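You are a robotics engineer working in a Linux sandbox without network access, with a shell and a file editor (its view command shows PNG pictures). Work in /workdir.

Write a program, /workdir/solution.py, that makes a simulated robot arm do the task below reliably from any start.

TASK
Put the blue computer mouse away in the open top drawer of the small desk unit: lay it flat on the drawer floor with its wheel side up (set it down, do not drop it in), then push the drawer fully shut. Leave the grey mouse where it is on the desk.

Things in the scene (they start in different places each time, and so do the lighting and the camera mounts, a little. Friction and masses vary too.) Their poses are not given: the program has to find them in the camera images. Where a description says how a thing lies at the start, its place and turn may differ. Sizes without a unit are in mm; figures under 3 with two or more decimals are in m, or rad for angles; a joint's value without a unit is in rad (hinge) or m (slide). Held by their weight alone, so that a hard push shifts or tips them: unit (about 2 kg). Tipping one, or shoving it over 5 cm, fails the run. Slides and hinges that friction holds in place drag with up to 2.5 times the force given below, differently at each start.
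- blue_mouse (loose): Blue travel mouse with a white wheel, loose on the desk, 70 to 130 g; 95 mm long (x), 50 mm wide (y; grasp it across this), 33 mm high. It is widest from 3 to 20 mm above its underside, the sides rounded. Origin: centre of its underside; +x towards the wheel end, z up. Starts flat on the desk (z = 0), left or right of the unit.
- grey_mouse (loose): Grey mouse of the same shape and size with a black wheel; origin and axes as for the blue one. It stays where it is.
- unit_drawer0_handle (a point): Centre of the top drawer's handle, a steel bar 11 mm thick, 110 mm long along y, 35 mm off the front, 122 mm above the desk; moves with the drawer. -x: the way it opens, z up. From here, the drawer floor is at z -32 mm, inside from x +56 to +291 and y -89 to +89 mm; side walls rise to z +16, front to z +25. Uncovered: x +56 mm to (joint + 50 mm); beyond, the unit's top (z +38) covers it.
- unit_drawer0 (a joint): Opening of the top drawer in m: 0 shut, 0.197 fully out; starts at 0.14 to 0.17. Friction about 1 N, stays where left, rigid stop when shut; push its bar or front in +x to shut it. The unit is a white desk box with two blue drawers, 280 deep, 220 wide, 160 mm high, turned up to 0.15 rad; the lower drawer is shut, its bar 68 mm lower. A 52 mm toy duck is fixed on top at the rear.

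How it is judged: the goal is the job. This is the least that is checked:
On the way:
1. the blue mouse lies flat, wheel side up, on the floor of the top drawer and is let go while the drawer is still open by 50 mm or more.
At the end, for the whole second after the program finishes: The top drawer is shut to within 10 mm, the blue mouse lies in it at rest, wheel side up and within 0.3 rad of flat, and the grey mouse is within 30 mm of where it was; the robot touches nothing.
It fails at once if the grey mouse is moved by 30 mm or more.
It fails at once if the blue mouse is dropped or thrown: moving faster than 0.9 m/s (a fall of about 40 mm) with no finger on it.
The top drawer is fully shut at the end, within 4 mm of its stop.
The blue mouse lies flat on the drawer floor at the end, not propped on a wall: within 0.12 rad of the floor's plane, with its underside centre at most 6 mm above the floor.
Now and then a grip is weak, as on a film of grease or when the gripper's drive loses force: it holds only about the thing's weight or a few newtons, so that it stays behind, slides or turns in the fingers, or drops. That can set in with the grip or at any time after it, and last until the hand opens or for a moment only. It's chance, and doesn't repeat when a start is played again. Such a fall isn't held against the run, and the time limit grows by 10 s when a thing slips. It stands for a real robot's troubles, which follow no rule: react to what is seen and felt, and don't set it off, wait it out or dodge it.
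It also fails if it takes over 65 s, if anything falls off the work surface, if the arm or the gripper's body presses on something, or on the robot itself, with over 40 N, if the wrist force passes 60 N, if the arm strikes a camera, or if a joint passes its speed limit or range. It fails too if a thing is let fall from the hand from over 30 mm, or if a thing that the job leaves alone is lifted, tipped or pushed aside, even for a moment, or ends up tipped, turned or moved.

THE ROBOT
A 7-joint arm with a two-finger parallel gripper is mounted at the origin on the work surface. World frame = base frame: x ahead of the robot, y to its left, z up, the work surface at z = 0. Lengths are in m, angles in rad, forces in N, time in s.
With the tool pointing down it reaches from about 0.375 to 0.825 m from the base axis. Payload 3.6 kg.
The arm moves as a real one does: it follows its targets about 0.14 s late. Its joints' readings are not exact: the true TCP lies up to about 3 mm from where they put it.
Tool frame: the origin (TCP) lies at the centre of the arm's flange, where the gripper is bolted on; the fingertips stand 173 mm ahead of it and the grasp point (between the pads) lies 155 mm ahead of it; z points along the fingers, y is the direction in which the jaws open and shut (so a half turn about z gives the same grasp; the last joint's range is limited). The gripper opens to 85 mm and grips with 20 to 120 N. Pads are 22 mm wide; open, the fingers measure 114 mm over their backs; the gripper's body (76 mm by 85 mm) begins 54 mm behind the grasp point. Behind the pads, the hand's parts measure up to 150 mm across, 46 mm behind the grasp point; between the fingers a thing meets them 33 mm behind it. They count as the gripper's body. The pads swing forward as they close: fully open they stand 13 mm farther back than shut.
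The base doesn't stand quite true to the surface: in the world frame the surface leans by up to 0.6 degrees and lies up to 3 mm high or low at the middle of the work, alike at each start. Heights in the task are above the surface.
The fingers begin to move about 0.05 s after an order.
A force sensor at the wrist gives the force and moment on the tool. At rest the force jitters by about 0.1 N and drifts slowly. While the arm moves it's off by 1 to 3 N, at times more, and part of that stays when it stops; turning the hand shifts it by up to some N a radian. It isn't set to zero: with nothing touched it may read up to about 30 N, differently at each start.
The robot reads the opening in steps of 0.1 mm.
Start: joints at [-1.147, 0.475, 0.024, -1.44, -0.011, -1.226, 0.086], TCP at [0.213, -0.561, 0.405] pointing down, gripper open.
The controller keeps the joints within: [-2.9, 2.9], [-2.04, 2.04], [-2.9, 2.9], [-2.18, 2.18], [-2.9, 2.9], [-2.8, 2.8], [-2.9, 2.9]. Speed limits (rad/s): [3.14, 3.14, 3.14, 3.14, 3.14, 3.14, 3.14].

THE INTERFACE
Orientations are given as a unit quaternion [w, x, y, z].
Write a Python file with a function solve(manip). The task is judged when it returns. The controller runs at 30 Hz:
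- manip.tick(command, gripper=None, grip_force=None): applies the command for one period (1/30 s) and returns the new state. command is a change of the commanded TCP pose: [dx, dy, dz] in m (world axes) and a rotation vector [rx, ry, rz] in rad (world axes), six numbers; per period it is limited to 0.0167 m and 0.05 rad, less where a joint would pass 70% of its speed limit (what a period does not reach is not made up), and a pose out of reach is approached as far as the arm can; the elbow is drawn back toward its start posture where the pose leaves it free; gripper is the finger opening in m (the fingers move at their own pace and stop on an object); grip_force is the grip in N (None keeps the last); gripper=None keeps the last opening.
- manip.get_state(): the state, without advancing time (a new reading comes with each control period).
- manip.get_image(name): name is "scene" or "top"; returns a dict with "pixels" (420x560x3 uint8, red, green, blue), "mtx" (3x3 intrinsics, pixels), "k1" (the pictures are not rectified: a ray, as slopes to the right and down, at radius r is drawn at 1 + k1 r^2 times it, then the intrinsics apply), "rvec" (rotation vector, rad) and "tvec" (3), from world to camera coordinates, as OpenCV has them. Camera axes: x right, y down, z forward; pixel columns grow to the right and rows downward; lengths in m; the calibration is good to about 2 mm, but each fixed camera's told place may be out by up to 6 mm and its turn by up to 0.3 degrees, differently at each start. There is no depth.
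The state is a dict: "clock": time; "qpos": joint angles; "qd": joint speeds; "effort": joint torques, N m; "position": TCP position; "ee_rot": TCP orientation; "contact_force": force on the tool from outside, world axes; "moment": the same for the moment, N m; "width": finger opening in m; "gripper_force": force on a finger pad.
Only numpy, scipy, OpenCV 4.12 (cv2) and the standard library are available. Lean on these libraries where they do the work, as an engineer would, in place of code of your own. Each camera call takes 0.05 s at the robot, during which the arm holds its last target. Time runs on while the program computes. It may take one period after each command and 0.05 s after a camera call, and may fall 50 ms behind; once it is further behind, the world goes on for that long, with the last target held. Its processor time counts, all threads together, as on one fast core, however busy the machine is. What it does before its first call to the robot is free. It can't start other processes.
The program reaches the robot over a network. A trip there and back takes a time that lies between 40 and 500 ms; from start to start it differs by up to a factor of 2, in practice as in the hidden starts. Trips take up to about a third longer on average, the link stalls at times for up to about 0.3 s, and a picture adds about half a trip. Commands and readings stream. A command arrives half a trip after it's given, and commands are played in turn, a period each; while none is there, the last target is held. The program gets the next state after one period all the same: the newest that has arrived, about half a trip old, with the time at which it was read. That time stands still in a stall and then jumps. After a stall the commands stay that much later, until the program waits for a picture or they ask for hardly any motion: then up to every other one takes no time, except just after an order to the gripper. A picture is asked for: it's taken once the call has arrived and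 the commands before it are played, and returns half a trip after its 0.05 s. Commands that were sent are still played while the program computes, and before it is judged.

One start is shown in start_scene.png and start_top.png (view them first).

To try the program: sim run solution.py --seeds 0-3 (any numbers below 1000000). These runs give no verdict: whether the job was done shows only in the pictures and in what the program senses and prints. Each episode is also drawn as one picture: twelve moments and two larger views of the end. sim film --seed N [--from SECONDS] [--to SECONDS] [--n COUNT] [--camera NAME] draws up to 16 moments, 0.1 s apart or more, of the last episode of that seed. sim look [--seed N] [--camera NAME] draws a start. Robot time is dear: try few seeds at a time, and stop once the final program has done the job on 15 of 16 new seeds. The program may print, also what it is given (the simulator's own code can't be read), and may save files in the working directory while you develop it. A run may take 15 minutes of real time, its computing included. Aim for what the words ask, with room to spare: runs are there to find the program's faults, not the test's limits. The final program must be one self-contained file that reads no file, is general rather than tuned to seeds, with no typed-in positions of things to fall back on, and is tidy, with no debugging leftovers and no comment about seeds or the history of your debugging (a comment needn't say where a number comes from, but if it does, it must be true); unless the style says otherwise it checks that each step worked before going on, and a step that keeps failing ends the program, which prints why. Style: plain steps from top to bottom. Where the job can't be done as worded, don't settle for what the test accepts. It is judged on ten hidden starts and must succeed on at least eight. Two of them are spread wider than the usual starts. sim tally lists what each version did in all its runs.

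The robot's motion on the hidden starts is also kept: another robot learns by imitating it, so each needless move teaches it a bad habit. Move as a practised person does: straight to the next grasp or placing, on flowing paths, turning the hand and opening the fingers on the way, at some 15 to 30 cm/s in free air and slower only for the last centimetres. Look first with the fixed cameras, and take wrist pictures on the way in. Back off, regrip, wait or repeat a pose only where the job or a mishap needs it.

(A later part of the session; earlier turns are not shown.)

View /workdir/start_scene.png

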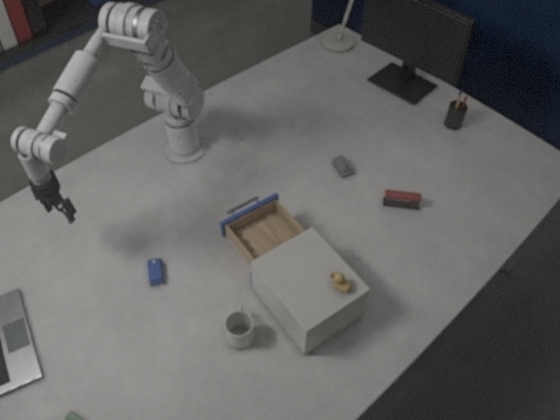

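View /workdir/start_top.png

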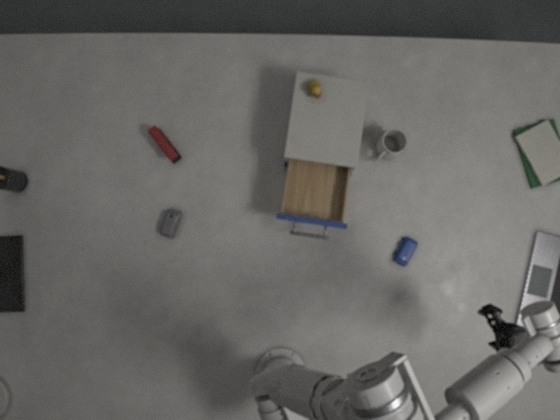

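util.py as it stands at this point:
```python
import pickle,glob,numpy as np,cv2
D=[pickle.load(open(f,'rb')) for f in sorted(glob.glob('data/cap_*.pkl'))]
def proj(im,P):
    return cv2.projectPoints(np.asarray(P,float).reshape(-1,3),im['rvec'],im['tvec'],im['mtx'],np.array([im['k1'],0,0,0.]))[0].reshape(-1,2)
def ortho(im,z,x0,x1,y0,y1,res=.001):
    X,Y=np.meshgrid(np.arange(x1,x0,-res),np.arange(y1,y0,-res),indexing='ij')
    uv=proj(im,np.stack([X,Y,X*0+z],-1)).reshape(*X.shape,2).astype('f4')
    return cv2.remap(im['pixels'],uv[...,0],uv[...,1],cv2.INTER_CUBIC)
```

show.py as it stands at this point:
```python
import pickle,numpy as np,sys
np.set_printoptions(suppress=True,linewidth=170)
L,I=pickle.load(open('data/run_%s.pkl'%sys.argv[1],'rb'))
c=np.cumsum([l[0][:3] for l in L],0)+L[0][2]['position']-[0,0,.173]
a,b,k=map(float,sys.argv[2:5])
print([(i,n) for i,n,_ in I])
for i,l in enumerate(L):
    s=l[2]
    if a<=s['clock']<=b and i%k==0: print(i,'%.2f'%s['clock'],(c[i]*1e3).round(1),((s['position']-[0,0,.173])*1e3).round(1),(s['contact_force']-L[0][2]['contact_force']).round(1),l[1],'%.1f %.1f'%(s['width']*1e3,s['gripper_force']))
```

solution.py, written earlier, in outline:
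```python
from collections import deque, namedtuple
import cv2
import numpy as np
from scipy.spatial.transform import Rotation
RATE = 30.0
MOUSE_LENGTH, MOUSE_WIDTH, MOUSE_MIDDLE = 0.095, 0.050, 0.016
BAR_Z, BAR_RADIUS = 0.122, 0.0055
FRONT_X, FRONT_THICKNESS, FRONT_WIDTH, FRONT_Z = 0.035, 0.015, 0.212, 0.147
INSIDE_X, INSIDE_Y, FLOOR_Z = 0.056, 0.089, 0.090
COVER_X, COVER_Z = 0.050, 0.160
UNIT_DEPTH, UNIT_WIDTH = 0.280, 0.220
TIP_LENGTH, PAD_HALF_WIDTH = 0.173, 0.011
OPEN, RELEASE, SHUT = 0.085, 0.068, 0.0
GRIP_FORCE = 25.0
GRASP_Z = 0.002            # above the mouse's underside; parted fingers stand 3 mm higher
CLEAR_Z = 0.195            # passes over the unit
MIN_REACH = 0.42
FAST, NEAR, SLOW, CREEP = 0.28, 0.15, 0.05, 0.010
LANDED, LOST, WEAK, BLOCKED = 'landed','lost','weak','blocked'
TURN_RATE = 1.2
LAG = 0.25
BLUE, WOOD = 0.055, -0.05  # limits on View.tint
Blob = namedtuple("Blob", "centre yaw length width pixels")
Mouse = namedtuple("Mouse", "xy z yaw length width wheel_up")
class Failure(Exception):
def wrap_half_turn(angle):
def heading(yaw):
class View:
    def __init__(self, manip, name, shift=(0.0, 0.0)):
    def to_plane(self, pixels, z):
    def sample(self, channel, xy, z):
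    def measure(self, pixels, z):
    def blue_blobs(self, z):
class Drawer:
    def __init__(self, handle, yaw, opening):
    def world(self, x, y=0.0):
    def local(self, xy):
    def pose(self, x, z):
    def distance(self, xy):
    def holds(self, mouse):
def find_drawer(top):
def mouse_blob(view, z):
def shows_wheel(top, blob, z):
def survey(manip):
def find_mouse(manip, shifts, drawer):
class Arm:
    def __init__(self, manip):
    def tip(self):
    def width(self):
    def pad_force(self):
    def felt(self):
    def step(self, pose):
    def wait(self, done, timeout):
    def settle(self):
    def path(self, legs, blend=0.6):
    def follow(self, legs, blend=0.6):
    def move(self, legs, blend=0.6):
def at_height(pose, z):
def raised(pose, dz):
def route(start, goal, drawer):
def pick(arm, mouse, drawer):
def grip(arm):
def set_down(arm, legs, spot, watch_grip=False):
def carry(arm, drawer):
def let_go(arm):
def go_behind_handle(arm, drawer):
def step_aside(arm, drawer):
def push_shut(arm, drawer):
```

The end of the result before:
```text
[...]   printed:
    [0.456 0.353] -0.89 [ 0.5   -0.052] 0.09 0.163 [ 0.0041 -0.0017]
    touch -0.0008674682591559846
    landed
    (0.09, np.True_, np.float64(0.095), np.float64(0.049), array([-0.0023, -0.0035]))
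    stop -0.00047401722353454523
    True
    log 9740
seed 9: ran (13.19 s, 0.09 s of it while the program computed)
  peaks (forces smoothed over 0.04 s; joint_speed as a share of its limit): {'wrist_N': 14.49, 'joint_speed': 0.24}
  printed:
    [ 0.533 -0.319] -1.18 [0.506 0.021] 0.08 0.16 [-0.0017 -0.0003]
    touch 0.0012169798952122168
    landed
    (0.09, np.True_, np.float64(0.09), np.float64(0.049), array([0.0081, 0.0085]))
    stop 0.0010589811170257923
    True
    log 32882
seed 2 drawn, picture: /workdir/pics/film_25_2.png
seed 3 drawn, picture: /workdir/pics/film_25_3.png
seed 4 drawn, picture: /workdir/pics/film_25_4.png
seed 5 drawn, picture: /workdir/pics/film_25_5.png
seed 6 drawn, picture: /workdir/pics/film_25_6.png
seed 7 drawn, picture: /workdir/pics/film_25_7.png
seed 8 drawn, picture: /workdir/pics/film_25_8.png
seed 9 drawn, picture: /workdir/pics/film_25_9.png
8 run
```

```bash
cd /workdir; cat > an.py <<'E'
import pickle,numpy as np,sys,cv2
from solution import *
from util import ortho
class M:
    def __init__(s,im): s.im=im
    def get_image(s,n): return s.im
rows=[]
for tag in sys.argv[1:]:
    L,I=pickle.load(open('data/run_%s.pkl'%tag,'rb'))
    d=find_drawer(View(M(I[0][2]),'top'))
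    i0=I[-3][0]
    x=[d.local(l[2]['position'][:2])[0]+.0165 for l in L[i0:]]; g=[l[2]['gripper_force'] for l in L[i0:]]
    k=np.argmax(np.array(g)>.2)
    print(tag,'contact %.4f..%.4f'%(x[k-1],x[k]),'open %.3f'%d.opening,'max-open %.4f'%(max(x)-d.opening),'gmax',np.round(g[k:k+6],1))
    j=np.argmax(x); print('   ',' '.join('%.0f:%.1f'%((x[i]-d.opening)*1e3,g[i]) for i in range(j-45,j+1,2)))
    hx,hy=d.world(d.opening)
    rows.append(np.vstack([ortho(im,.16,hx-.06,hx+.36,hy-.14,hy+.14)[:419,:279] for im in (I[0][2],I[-2][2],I[-1][2])]))
cv2.imwrite('z.png',cv2.convertScaleAbs(np.hstack(rows)[:,:,::-1],alpha=1.5))
E
python3 an.py 3006 25186 25230 22080 1177 20015 9740 32882; python3 show.py 1177 3.5 6 2
```

View /workdir/z.png

```text
3006 contact -0.0052..-0.0013 open 0.157 max-open 0.0008 gmax [1.6 0.9 0.9 1.  1.  0.9]
    -128:0.9 -118:0.9 -111:1.0 -108:1.0 -88:0.6 -82:0.4 -78:1.2 -70:1.0 -61:1.0 -51:1.0 -42:0.9 -32:0.8 -23:0.7 -17:0.7 -12:0.6 -9:0.6 -7:0.7 -5:0.7 -4:0.7 -3:3.0 -2:2.8 -0:2.2 1:0.7
25186 contact -0.0002..0.0039 open 0.140 max-open 0.0069 gmax [0.5 1.2 0.8 0.8 0.9 0.9]
    -98:0.9 -87:0.9 -78:0.9 -68:0.9 -57:0.9 -47:0.9 -38:0.8 -29:0.7 -20:0.6 -16:0.6 -10:0.6 -7:0.6 -5:0.6 -3:0.6 -2:0.6 -1:0.6 1:0.6 2:0.6 4:0.6 5:1.8 6:2.4 7:0.8 7:0.4
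25230 contact 0.0073..0.0116 open 0.155 max-open 0.0117 gmax [1.4 1.1 0.8 0.9 0.9 0.9]
    -45:0.8 -36:0.8 -26:0.7 -19:0.6 -15:0.6 -11:0.6 -9:0.6 -7:0.6 -6:0.6 -4:0.6 -3:0.6 -2:0.6 0:0.6 1:0.6 3:0.6 4:0.6 5:0.6 7:0.6 8:0.6 9:1.2 10:2.4 12:1.4 12:0.8
22080 contact -0.0001..0.0053 open 0.139 max-open 0.0096 gmax [2.6 1.8 1.5 1.4 1.5 1.5]
    -76:1.5 -65:1.5 -55:1.5 -46:1.4 -36:1.4 -27:1.3 -20:1.2 -15:1.2 -10:1.2 -8:1.2 -6:1.2 -4:1.2 -2:1.2 -1:1.2 0:1.2 2:1.2 3:1.2 4:1.2 6:1.2 7:1.9 8:1.5 10:1.1 10:0.5
1177 contact 0.0033..0.0061 open 0.166 max-open 0.0135 gmax [1.4 1.4 1.4 1.4 1.4 1.4]
    -84:1.0 -73:1.0 -63:1.0 -53:1.0 -44:1.0 -33:1.0 -24:0.9 -17:0.8 -11:0.7 -6:0.7 -4:0.7 -2:0.8 -0:0.8 1:0.8 2:0.8 4:0.8 5:0.8 7:0.8 8:2.6 9:1.9 10:1.9 12:2.2 13:2.1
20015 contact 0.0026..0.0060 open 0.147 max-open 0.0136 gmax [5.7 1.3 0.9 0.9 1.  1. ]
    -21:0.8 -15:0.7 -12:0.7 -12:0.7 -12:0.7 -12:0.7 -5:0.7 -5:0.8 -5:0.8 -3:0.8 -2:0.8 -2:0.8 0:0.8 2:0.8 3:0.8 4:0.7 6:0.7 7:1.9 8:2.0 9:1.5 11:1.7 12:1.7 13:1.7
9740 contact 0.0005..0.0044 open 0.163 max-open 0.0071 gmax [1.5 1.3 1.1 1.1 1.2 1.2]
    -119:1.2 -110:1.2 -100:1.2 -90:1.2 -80:1.2 -70:1.2 -60:1.2 -50:1.2 -40:1.1 -31:1.1 -22:1.0 -15:0.9 -9:0.9 -6:0.9 -4:0.9 -1:0.9 0:0.9 2:0.9 3:0.9 4:1.8 6:2.1 7:0.5 7:0.9
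32882 contact -0.0047..-0.0020 open 0.160 max-open -0.0005 gmax [1.3 1.  0.8 0.9 1.  0.9]
    -137:0.9 -128:0.9 -118:0.9 -107:0.9 -98:0.9 -87:0.9 -77:0.9 -67:0.9 -57:0.9 -47:0.9 -37:0.8 -29:0.7 -21:0.7 -16:0.6 -12:0.6 -9:0.6 -7:0.6 -5:0.7 -4:0.7 -3:2.4 -2:3.0 -1:1.5 -1:1.2
[(0, 'top'), (0, 'scene'), (155, 'top'), (397, 'top'), (497, 'top'), (497, 'scene')]
96 3.50 [ 438.5 -347.5   23.8] [ 438.2 -346.7    3. ] [-0.2  0.5 -1.2] 0.085 50.0 3.1
98 3.56 [ 438.5 -347.5   34.1] [ 438.1 -346.7    5.8] [-0.9  0.1 -0.4] 0.085 53.3 0.0
100 3.63 [ 438.5 -347.5   48.1] [ 438.4 -346.9    9.3] [-1.   0.3  0.3] 0.085 64.1 0.0
102 3.70 [ 438.5 -347.5   64.8] [ 438.6 -346.8   11.5] [-1.   0.9 -0.4] 0.085 73.4 0.0
104 3.73 [ 438.5 -347.5   83. ] [ 438.6 -346.7   12.9] [-0.6  0.6 -0.4] 0.085 77.9 0.0
106 3.83 [ 438.5 -347.5  101.6] [ 438.7 -346.7   19.3] [-0.9  0.5 -0.7] 0.085 84.9 0.0
108 3.89 [ 438.5 -347.5  120.3] [ 438.7 -346.8   27.6] [-0.5  1.2 -0.9] 0.085 85.0 0.0
110 3.96 [ 438.2 -347.6  138.6] [ 438.7 -347.1   39.2] [ 0.2  0.9 -1.1] 0.085 85.0 0.0
112 4.03 [ 436.8 -348.3  155.8] [ 438.5 -347.5   53.6] [-0.9  0.2 -0.6] 0.085 85.0 0.0
114 4.09 [ 433.2 -349.9  170.5] [ 438.3 -347.9   70.3] [-1.  -0.2 -0.8] 0.085 85.0 0.0
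116 4.17 [ 426.5 -353.   181.8] [ 438.1 -348.3   90.5] [-0.7  1.2 -0.6] 0.085 85.0 0.0
118 4.23 [ 416.3 -357.7  189.2] [ 437.9 -348.5  108.9] [-0.5  0.9  0.1] 0.085 85.0 0.0
120 4.29 [ 403.  -363.8  193.2] [ 437.8 -348.5  124.9] [-0.6  1.4  0.8] 0.085 85.0 0.0
122 4.36 [ 387.4 -371.   194.7] [ 437.5 -348.2  142.6] [-0.2  2.   0.9] 0.085 85.0 0.0
124 4.43 [ 370.7 -378.6  195. ] [ 436.3 -347.7  160.6] [-0.6  1.5  0.9] 0.085 85.0 0.0
126 4.49 [ 353.8 -386.4  195.1] [ 434.2 -347.4  172.2] [2.  2.4 0.3] 0.085 85.0 0.0
128 4.57 [ 336.8 -394.2  195.1] [ 424.8 -351.8  183.3] [-0.3  0.9  0.6] 0.085 85.0 0.0
130 4.63 [ 319.8 -402.   195.1] [ 413.7 -358.2  190.8] [-0.9  0.9  1.5] 0.085 85.0 0.0
132 4.70 [ 302.9 -409.8  195.1] [ 400.3 -365.4  194.8] [-0.7  0.7  1.5] 0.085 85.0 0.0
134 4.77 [ 286.4 -417.3  195.1] [ 384.5 -372.8  196.4] [ 0.  -0.2  0.7] 0.085 85.0 0.0
136 4.83 [ 271.4 -424.2  195.1] [ 367.7 -380.4  197. ] [ 0.1  0.8 -0. ] 0.085 85.0 0.0
138 4.90 [ 258.8 -430.   195.1] [ 350.9 -388.3  197.3] [-0.3  1.6 -0.8] 0.085 85.0 0.0
140 4.96 [ 249.6 -434.2  195.1] [ 336.2 -395.2  197.4] [-0.4  1.   0. ] 0.085 85.0 0.0
142 5.03 [ 243.9 -436.9  195.1] [ 319.2 -403.1  197.4] [-0.6  1.6  0.6] 0.085 85.0 0.0
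144 5.10 [ 241.1 -438.2  195.1] [ 300.4 -411.9  197.4] [ 0.4 -0.4 -0.5] 0.085 85.0 0.0
146 5.16 [ 240.1 -438.6  195.1] [ 286.1 -418.7  197.4] [-0.2  0.8 -0.2] 0.085 85.0 0.0
148 5.22 [ 240.  -438.6  195.1] [ 270.  -426.5  197.4] [-1.8  0.3 -0.5] 0.085 85.0 0.0
150 5.30 [ 240.  -438.6  195.1] [ 254.5 -433.2  197.7] [-2.2 -0.1 -0.5] 0.085 85.0 0.0
152 5.37 [ 240.  -438.6  195.1] [ 247.2 -436.   197.5] [-1.  -0.1 -0.2] 0.085 85.0 0.0
154 5.43 [ 240.  -438.6  195.1] [ 244.  -437.3  196.8] [-1.4  0.4 -0.1] 0.085 85.0 0.0
156 5.72 [ 240.1 -438.6  195. ] [ 241.1 -438.   195.5] [-0.6  0.6  0.2] 0.085 85.0 0.0
158 5.78 [ 241.1 -438.2  194.7] [ 241.1 -438.   195.4] [-0.6  0.4  0.3] 0.085 85.0 0.0
160 5.85 [ 243.9 -436.9  193.8] [ 241.1 -437.9  195.3] [-0.7  0.3  0.2] 0.085 85.0 0.0
162 5.91 [ 249.5 -434.3  192.1] [ 241.1 -437.9  195.2] [-0.8  0.5  0.2] 0.085 85.0 0.0
164 5.98 [ 258.5 -430.1  189.2] [ 242.2 -437.2  194.9] [-1.   0.8  0.1] 0.085 85.0 0.0
```

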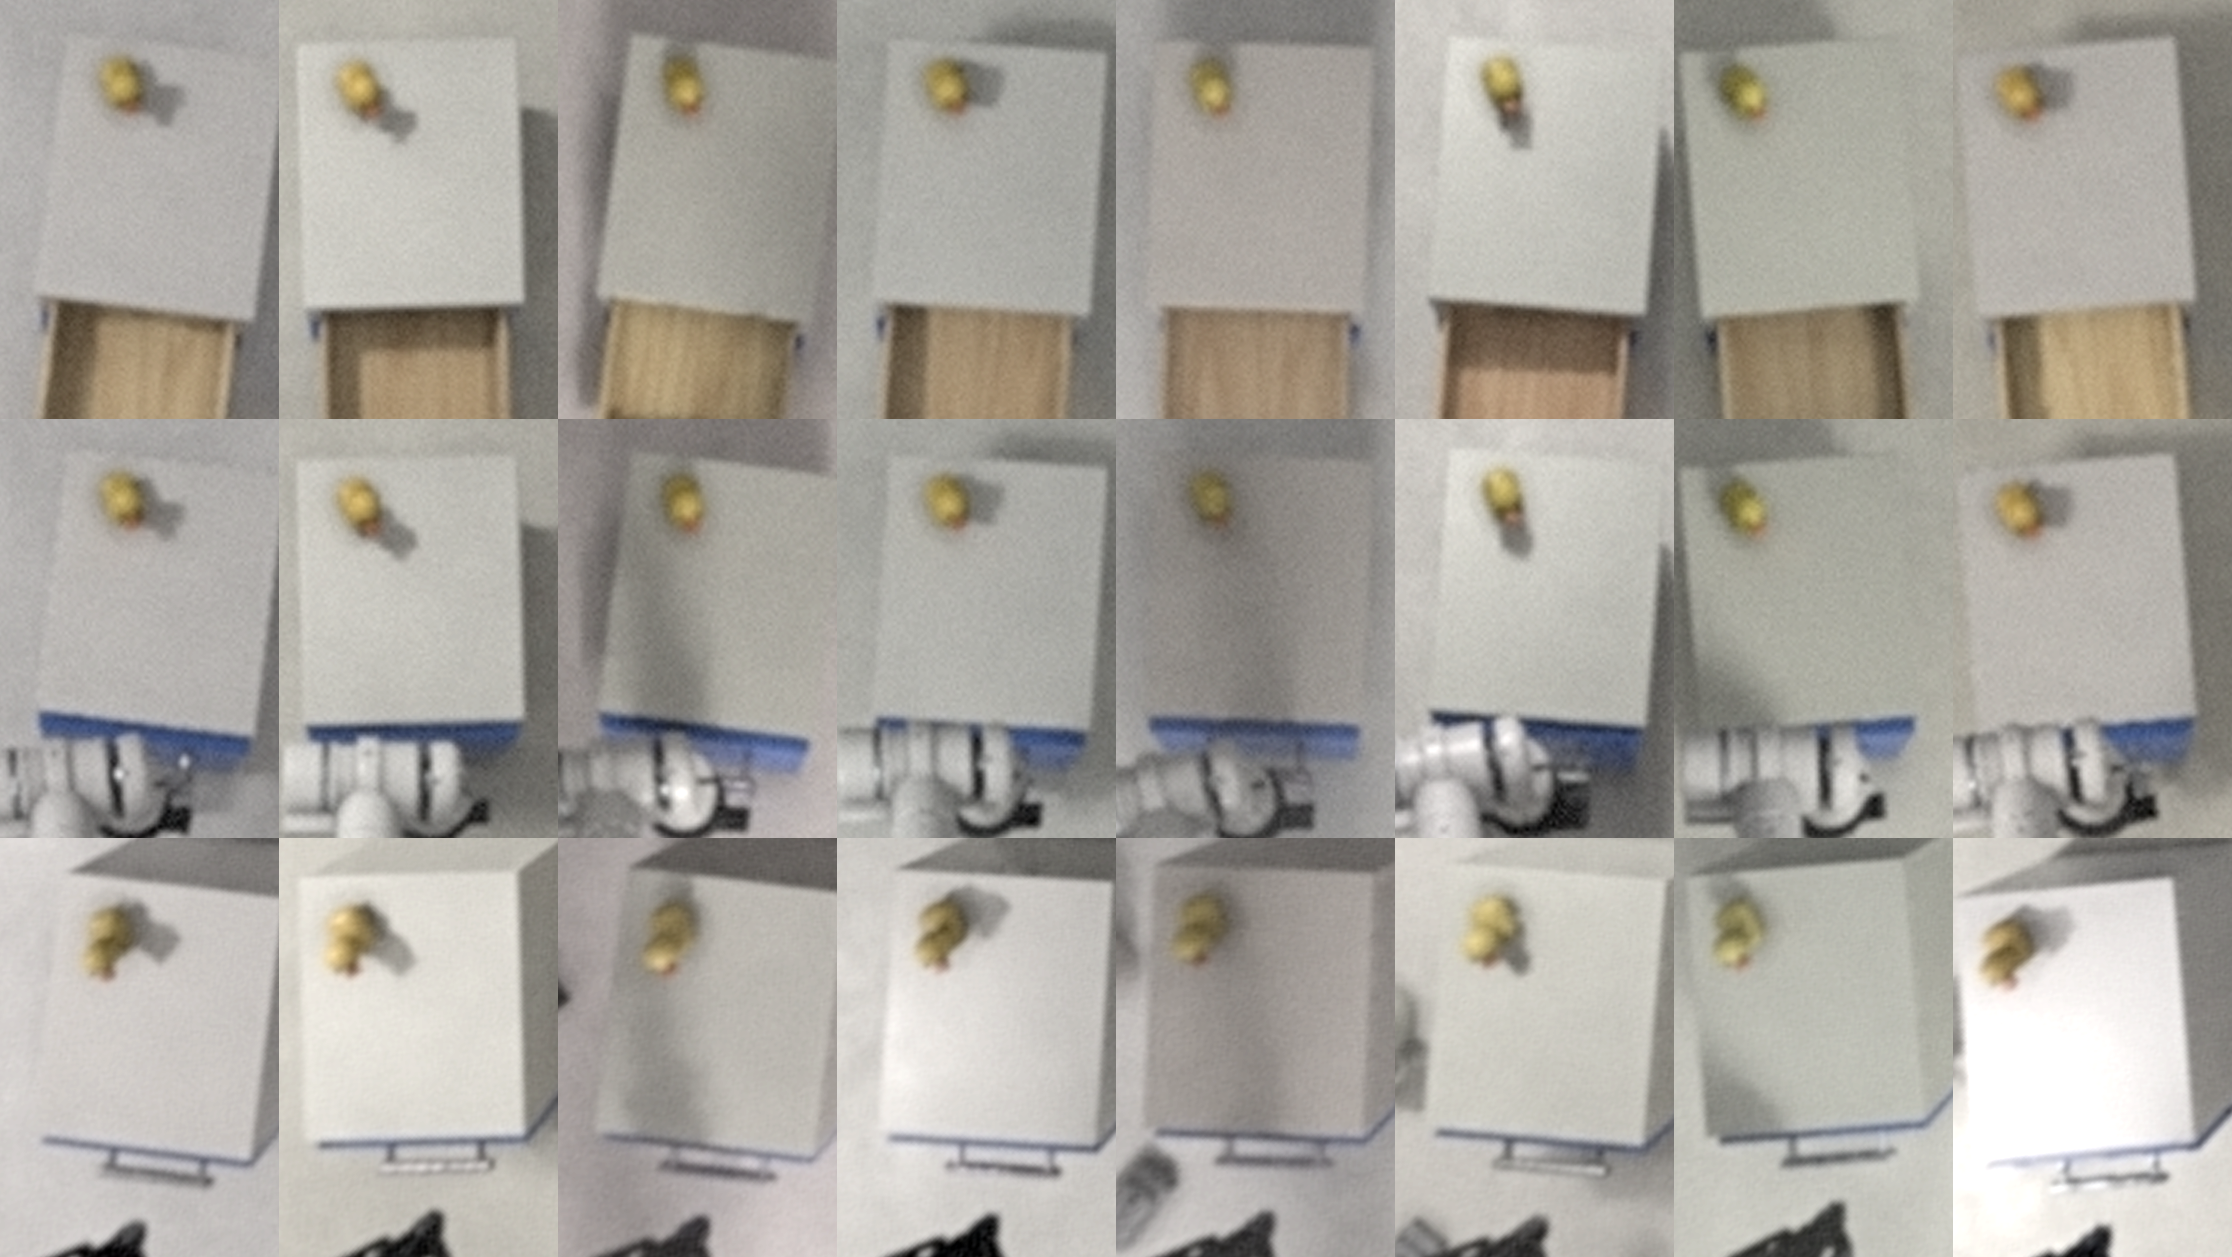

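```bash
cd /workdir; sim tally; cp solution.py v2.py; cat solution.py > drop.py; cat >> drop.py <<'E'

def solve(manip):
    import pickle
    arm = Arm(manip)
    drawer, mouse, shifts = survey(manip)
    rng=np.random.default_rng(int(abs(mouse.xy[0])*1e6))
    home=mouse.xy; out=[]
    while arm.state['clock']<56:
        if not pick(arm,mouse,drawer): break
        z=rng.uniform(.11,.19)
        side=np.sign(home[1])
        a=np.array([.42,.42*side,z,drawer.yaw]); b=a+[0,-.1*side,0,0]
        arm.move([(raised(arm.pose,.1),FAST),(a,FAST)])
        for _ in arm.follow([(b,.22)],.4):
            if abs(arm.pose[1]-a[1])>.01: arm.opening=.06
        step_aside(arm,drawer)
        mouse=find_mouse(manip,shifts,drawer)
        out.append([manip.get_image(n) for n in('top','scene')]+[mouse and tuple(mouse)])
        print(round(z,2),mouse)
        if mouse is None or not mouse.wheel_up or drawer.distance(mouse.xy)<.09: break
    pickle.dump(out,open('/workdir/data/drop_%d.pkl'%(home[0]*1e5),'wb'))
E
sim run drop.py --seeds 2-3
```

```text
version 1, cap.py: 2 runs, on seeds 0-1; peak wrist force 0 N, highest fall 0 mm, largest shift of a thing to be left alone 0 mm
version 2, cap.py: 12 runs, on seeds 2-13; peak wrist force 0 N, highest fall 0 mm, largest shift of a thing to be left alone 0 mm
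version 3, probe.py: 1 runs, on seeds 0; peak wrist force 56 N, highest fall 0 mm, largest shift of a thing to be left alone 0 mm
version 4, dev.py: 2 runs, on seeds 0-1; peak wrist force 11 N, highest fall 0 mm, largest shift of a thing to be left alone 0 mm
version 5, dev.py: 8 runs, on seeds 2-9; peak wrist force 18 N, highest fall 0 mm, largest shift of a thing to be left alone 0 mm
The program as it stands hasn't run.
seed 2: ran (47.4 s)
  peaks (forces smoothed over 0.04 s; joint_speed as a share of its limit): {'wrist_N': 29.62, 'joint_speed': 0.45}
  printed:
    0.17 Mouse(xy=array([ 0.43689903, -0.38274154]), z=0.0, yaw=np.float64(0.10673819975138299), length=np.float64(0.09468429457372105), width=np.float64(0.056715288856001606), wheel_up=np.True_)
    0.16 Mouse(xy=array([ 0.43760773, -0.3988308 ]), z=0.0, yaw=np.float64(-0.647327924861365), length=np.float64(0.09580525063277144), width=np.float64(0.05649438698799962), wheel_up=np.True_)
    0.17 Mouse(xy=array([ 0.41679769, -0.45879022]), z=0.0, yaw=np.float64(-0.5606610260339551), length=np.float64(0.09485288228898364), width=np.float64(0.05674144468382159), wheel_up=np.True_)
    0.16 Mouse(xy=array([ 0.4002427 , -0.44655242]), z=0.0, yaw=np.float64(-0.8914428197023776), length=np.float64(0.09511014789129363), width=np.float64(0.05595730878315728), wheel_up=np.True_)
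    0.12 Mouse(xy=array([ 0.41991062, -0.43133556]), z=0.0, yaw=np.float64(-0.0744408337365634), length=np.float64(0.09295209131582223), width=np.float64(0.056989599272400916), wheel_up=np.True_)
    0.13 Mouse(xy=array([ 0.4643269 , -0.41224081]), z=0.0, yaw=np.float64(-0.7249196674235763), length=np.float64(0.09458629436477559), width=np.float64(0.05558048124299189), wheel_up=np.True_)
    0.16 None
seed 3: ran (58.05 s)
  peaks (forces smoothed over 0.04 s; joint_speed as a share of its limit): {'wrist_N': 11.64, 'joint_speed': 0.21}
  printed:
    0.15 Mouse(xy=array([0.43326942, 0.39494389]), z=0.0, yaw=np.float64(-0.11341829184275554), length=np.float64(0.0949641948311062), width=np.float64(0.05600826707751178), wheel_up=np.True_)
    0.18 Mouse(xy=array([0.43002289, 0.389151  ]), z=0.0, yaw=np.float64(-0.12453755267854305), length=np.float64(0.09547882505816341), width=np.float64(0.055242885202097164), wheel_up=np.True_)
    0.18 Mouse(xy=array([0.42656848, 0.3853055 ]), z=0.0, yaw=np.float64(-0.13926881613802422), length=np.float64(0.09550304649448818), width=np.float64(0.05545113005417487), wheel_up=np.True_)
    0.18 Mouse(xy=array([0.43859045, 0.39029127]), z=0.0, yaw=np.float64(-0.25997595897893344), length=np.float64(0.09546812670918277), width=np.float64(0.055256921846783075), wheel_up=np.True_)
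    0.19 Mouse(xy=array([0.44009789, 0.39555163]), z=0.0, yaw=np.float64(-0.025415215421604742), length=np.float64(0.09544869737769127), width=np.float64(0.055536555709542815), wheel_up=np.True_)
    0.16 Mouse(xy=array([0.44838115, 0.38758092]), z=0.0, yaw=np.float64(0.0536128146763013), length=np.float64(0.09322198832325053), width=np.float64(0.0552656826843575), wheel_up=np.True_)
    0.12 Mouse(xy=array([0.43390669, 0.39779776]), z=0.0, yaw=np.float64(-0.02360692687184418), length=np.float64(0.09550942884198982), width=np.float64(0.055879508801665596), wheel_up=np.True_)
    0.13 Mouse(xy=array([0.43651744, 0.39828649]), z=0.0, yaw=np.float64(0.14047750675078374), length=np.float64(0.09560531616449724), width=np.float64(0.05557397559171698), wheel_up=np.True_)
    0.17 Mouse(xy=array([0.42472254, 0.4116068 ]), z=0.0, yaw=np.float64(0.13747572464078672), length=np.float64(0.0950521219870868), width=np.float64(0.055319484185290445), wheel_up=np.True_)
seed 2 drawn, picture: /workdir/pics/film_27_2.png
seed 3 drawn, picture: /workdir/pics/film_27_3.png
2 run
```

```bash
cd /workdir; python3 -c "
from util import *
for f in sorted(glob.glob('data/drop_*')):
  o=pickle.load(open(f,'rb'))
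  if o[-1][2] is None:
    cv2.imwrite('z.png',cv2.resize(np.hstack([o[-1][k]['pixels'] for k in (0,1)])[:,:,::-1],None,fx=1.8,fy=1.8,interpolation=cv2.INTER_CUBIC))
"
```

View /workdir/z.png

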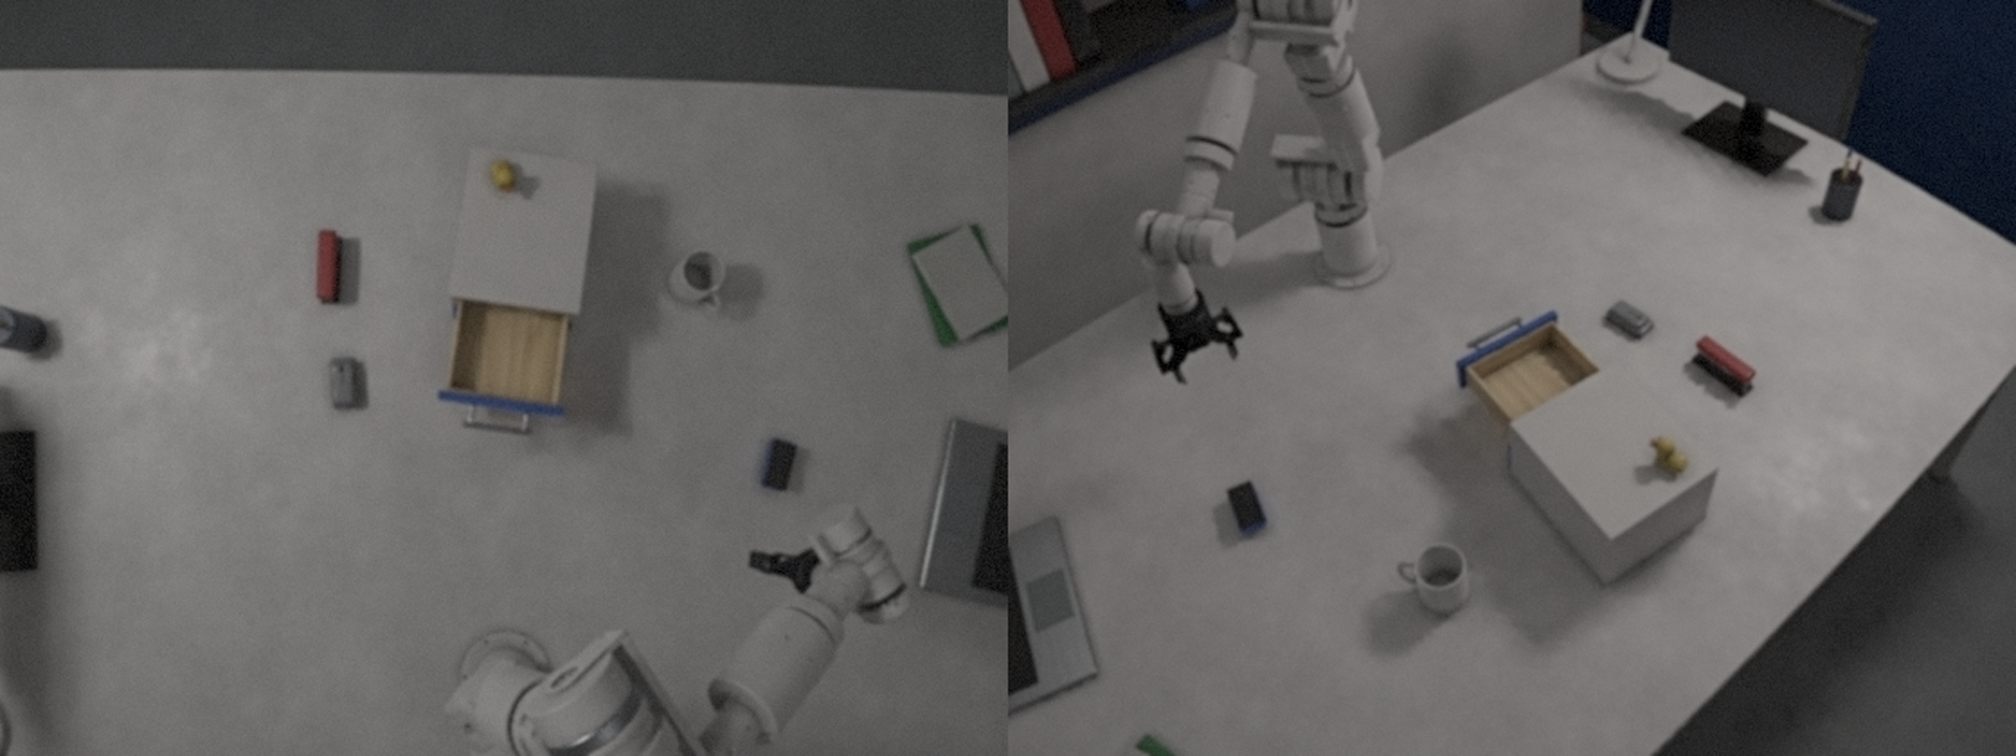

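```bash
cd /workdir; python3 -c "
import pickle,glob,numpy as np
np.set_printoptions(suppress=True,linewidth=170)
for f in glob.glob('data/run_*'):
    L,I=pickle.load(open(f,'rb'))
    p=np.array([l[2]['position'] for l in L]);q=np.array([l[2]['qpos'] for l in L]);F=np.array([l[2]['contact_force'] for l in L]);F-=F[0]
    i=np.abs(q[:,3]).argmax(); low=p[:,2]<.19
    dF=np.linalg.norm(F[10:]-F[:-10],axis=1)
    print(f,np.hypot(*p[i,:2]).round(3),p[i,2].round(3),q[i].round(2),'q7',np.abs(q[:,6]).max().round(2),'graspF',dF[low[10:]].max().round(1),'max',dF.max().round(1),p[dF.argmax()+10,2].round(3))
"
```

```text
data/run_20015.pkl 0.468 0.282 [ 0.29  0.39 -0.06 -1.95  0.03 -0.8   0.3 ] q7 1.69 graspF 11.5 max 14.8 0.265
data/run_1177.pkl 0.429 0.282 [ 0.31  0.32 -0.01 -2.06  0.   -0.76  0.34] q7 0.34 graspF 12.8 max 17.5 0.265
data/run_25186.pkl 0.415 0.282 [ 0.07  0.31 -0.09 -2.08  0.04 -0.75 -0.06] q7 1.31 graspF 23.3 max 23.3 0.177
data/run_37113.pkl 0.46 0.282 [-0.07  0.38 -0.07 -1.97  0.03 -0.79 -0.29] q7 1.53 graspF 4.2 max 11.0 0.265
data/run_15078.pkl 0.409 0.282 [ 0.24  0.3  -0.06 -2.1   0.03 -0.75  0.31] q7 1.73 graspF 13.7 max 13.7 0.176
data/run_32882.pkl 0.466 0.282 [ 0.12  0.37  0.03 -1.97 -0.02 -0.8   0.08] q7 0.76 graspF 9.8 max 16.6 0.266
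data/run_22080.pkl 0.465 0.282 [ 0.08  0.38 -0.02 -1.96  0.01 -0.8   0.12] q7 1.46 graspF 10.2 max 17.9 0.265
data/run_25230.pkl 0.407 0.282 [ 0.31  0.3  -0.07 -2.1   0.03 -0.74  0.37] q7 1.24 graspF 8.6 max 17.1 0.264
data/run_3006.pkl 0.419 0.282 [ 0.22  0.31 -0.04 -2.08  0.02 -0.75  0.3 ] q7 0.7 graspF 12.0 max 12.3 0.266
data/run_9740.pkl 0.435 0.369 [-0.12  0.17  0.21 -1.98 -0.04 -1.    1.14] q7 1.79 graspF 12.3 max 20.3 0.264
```

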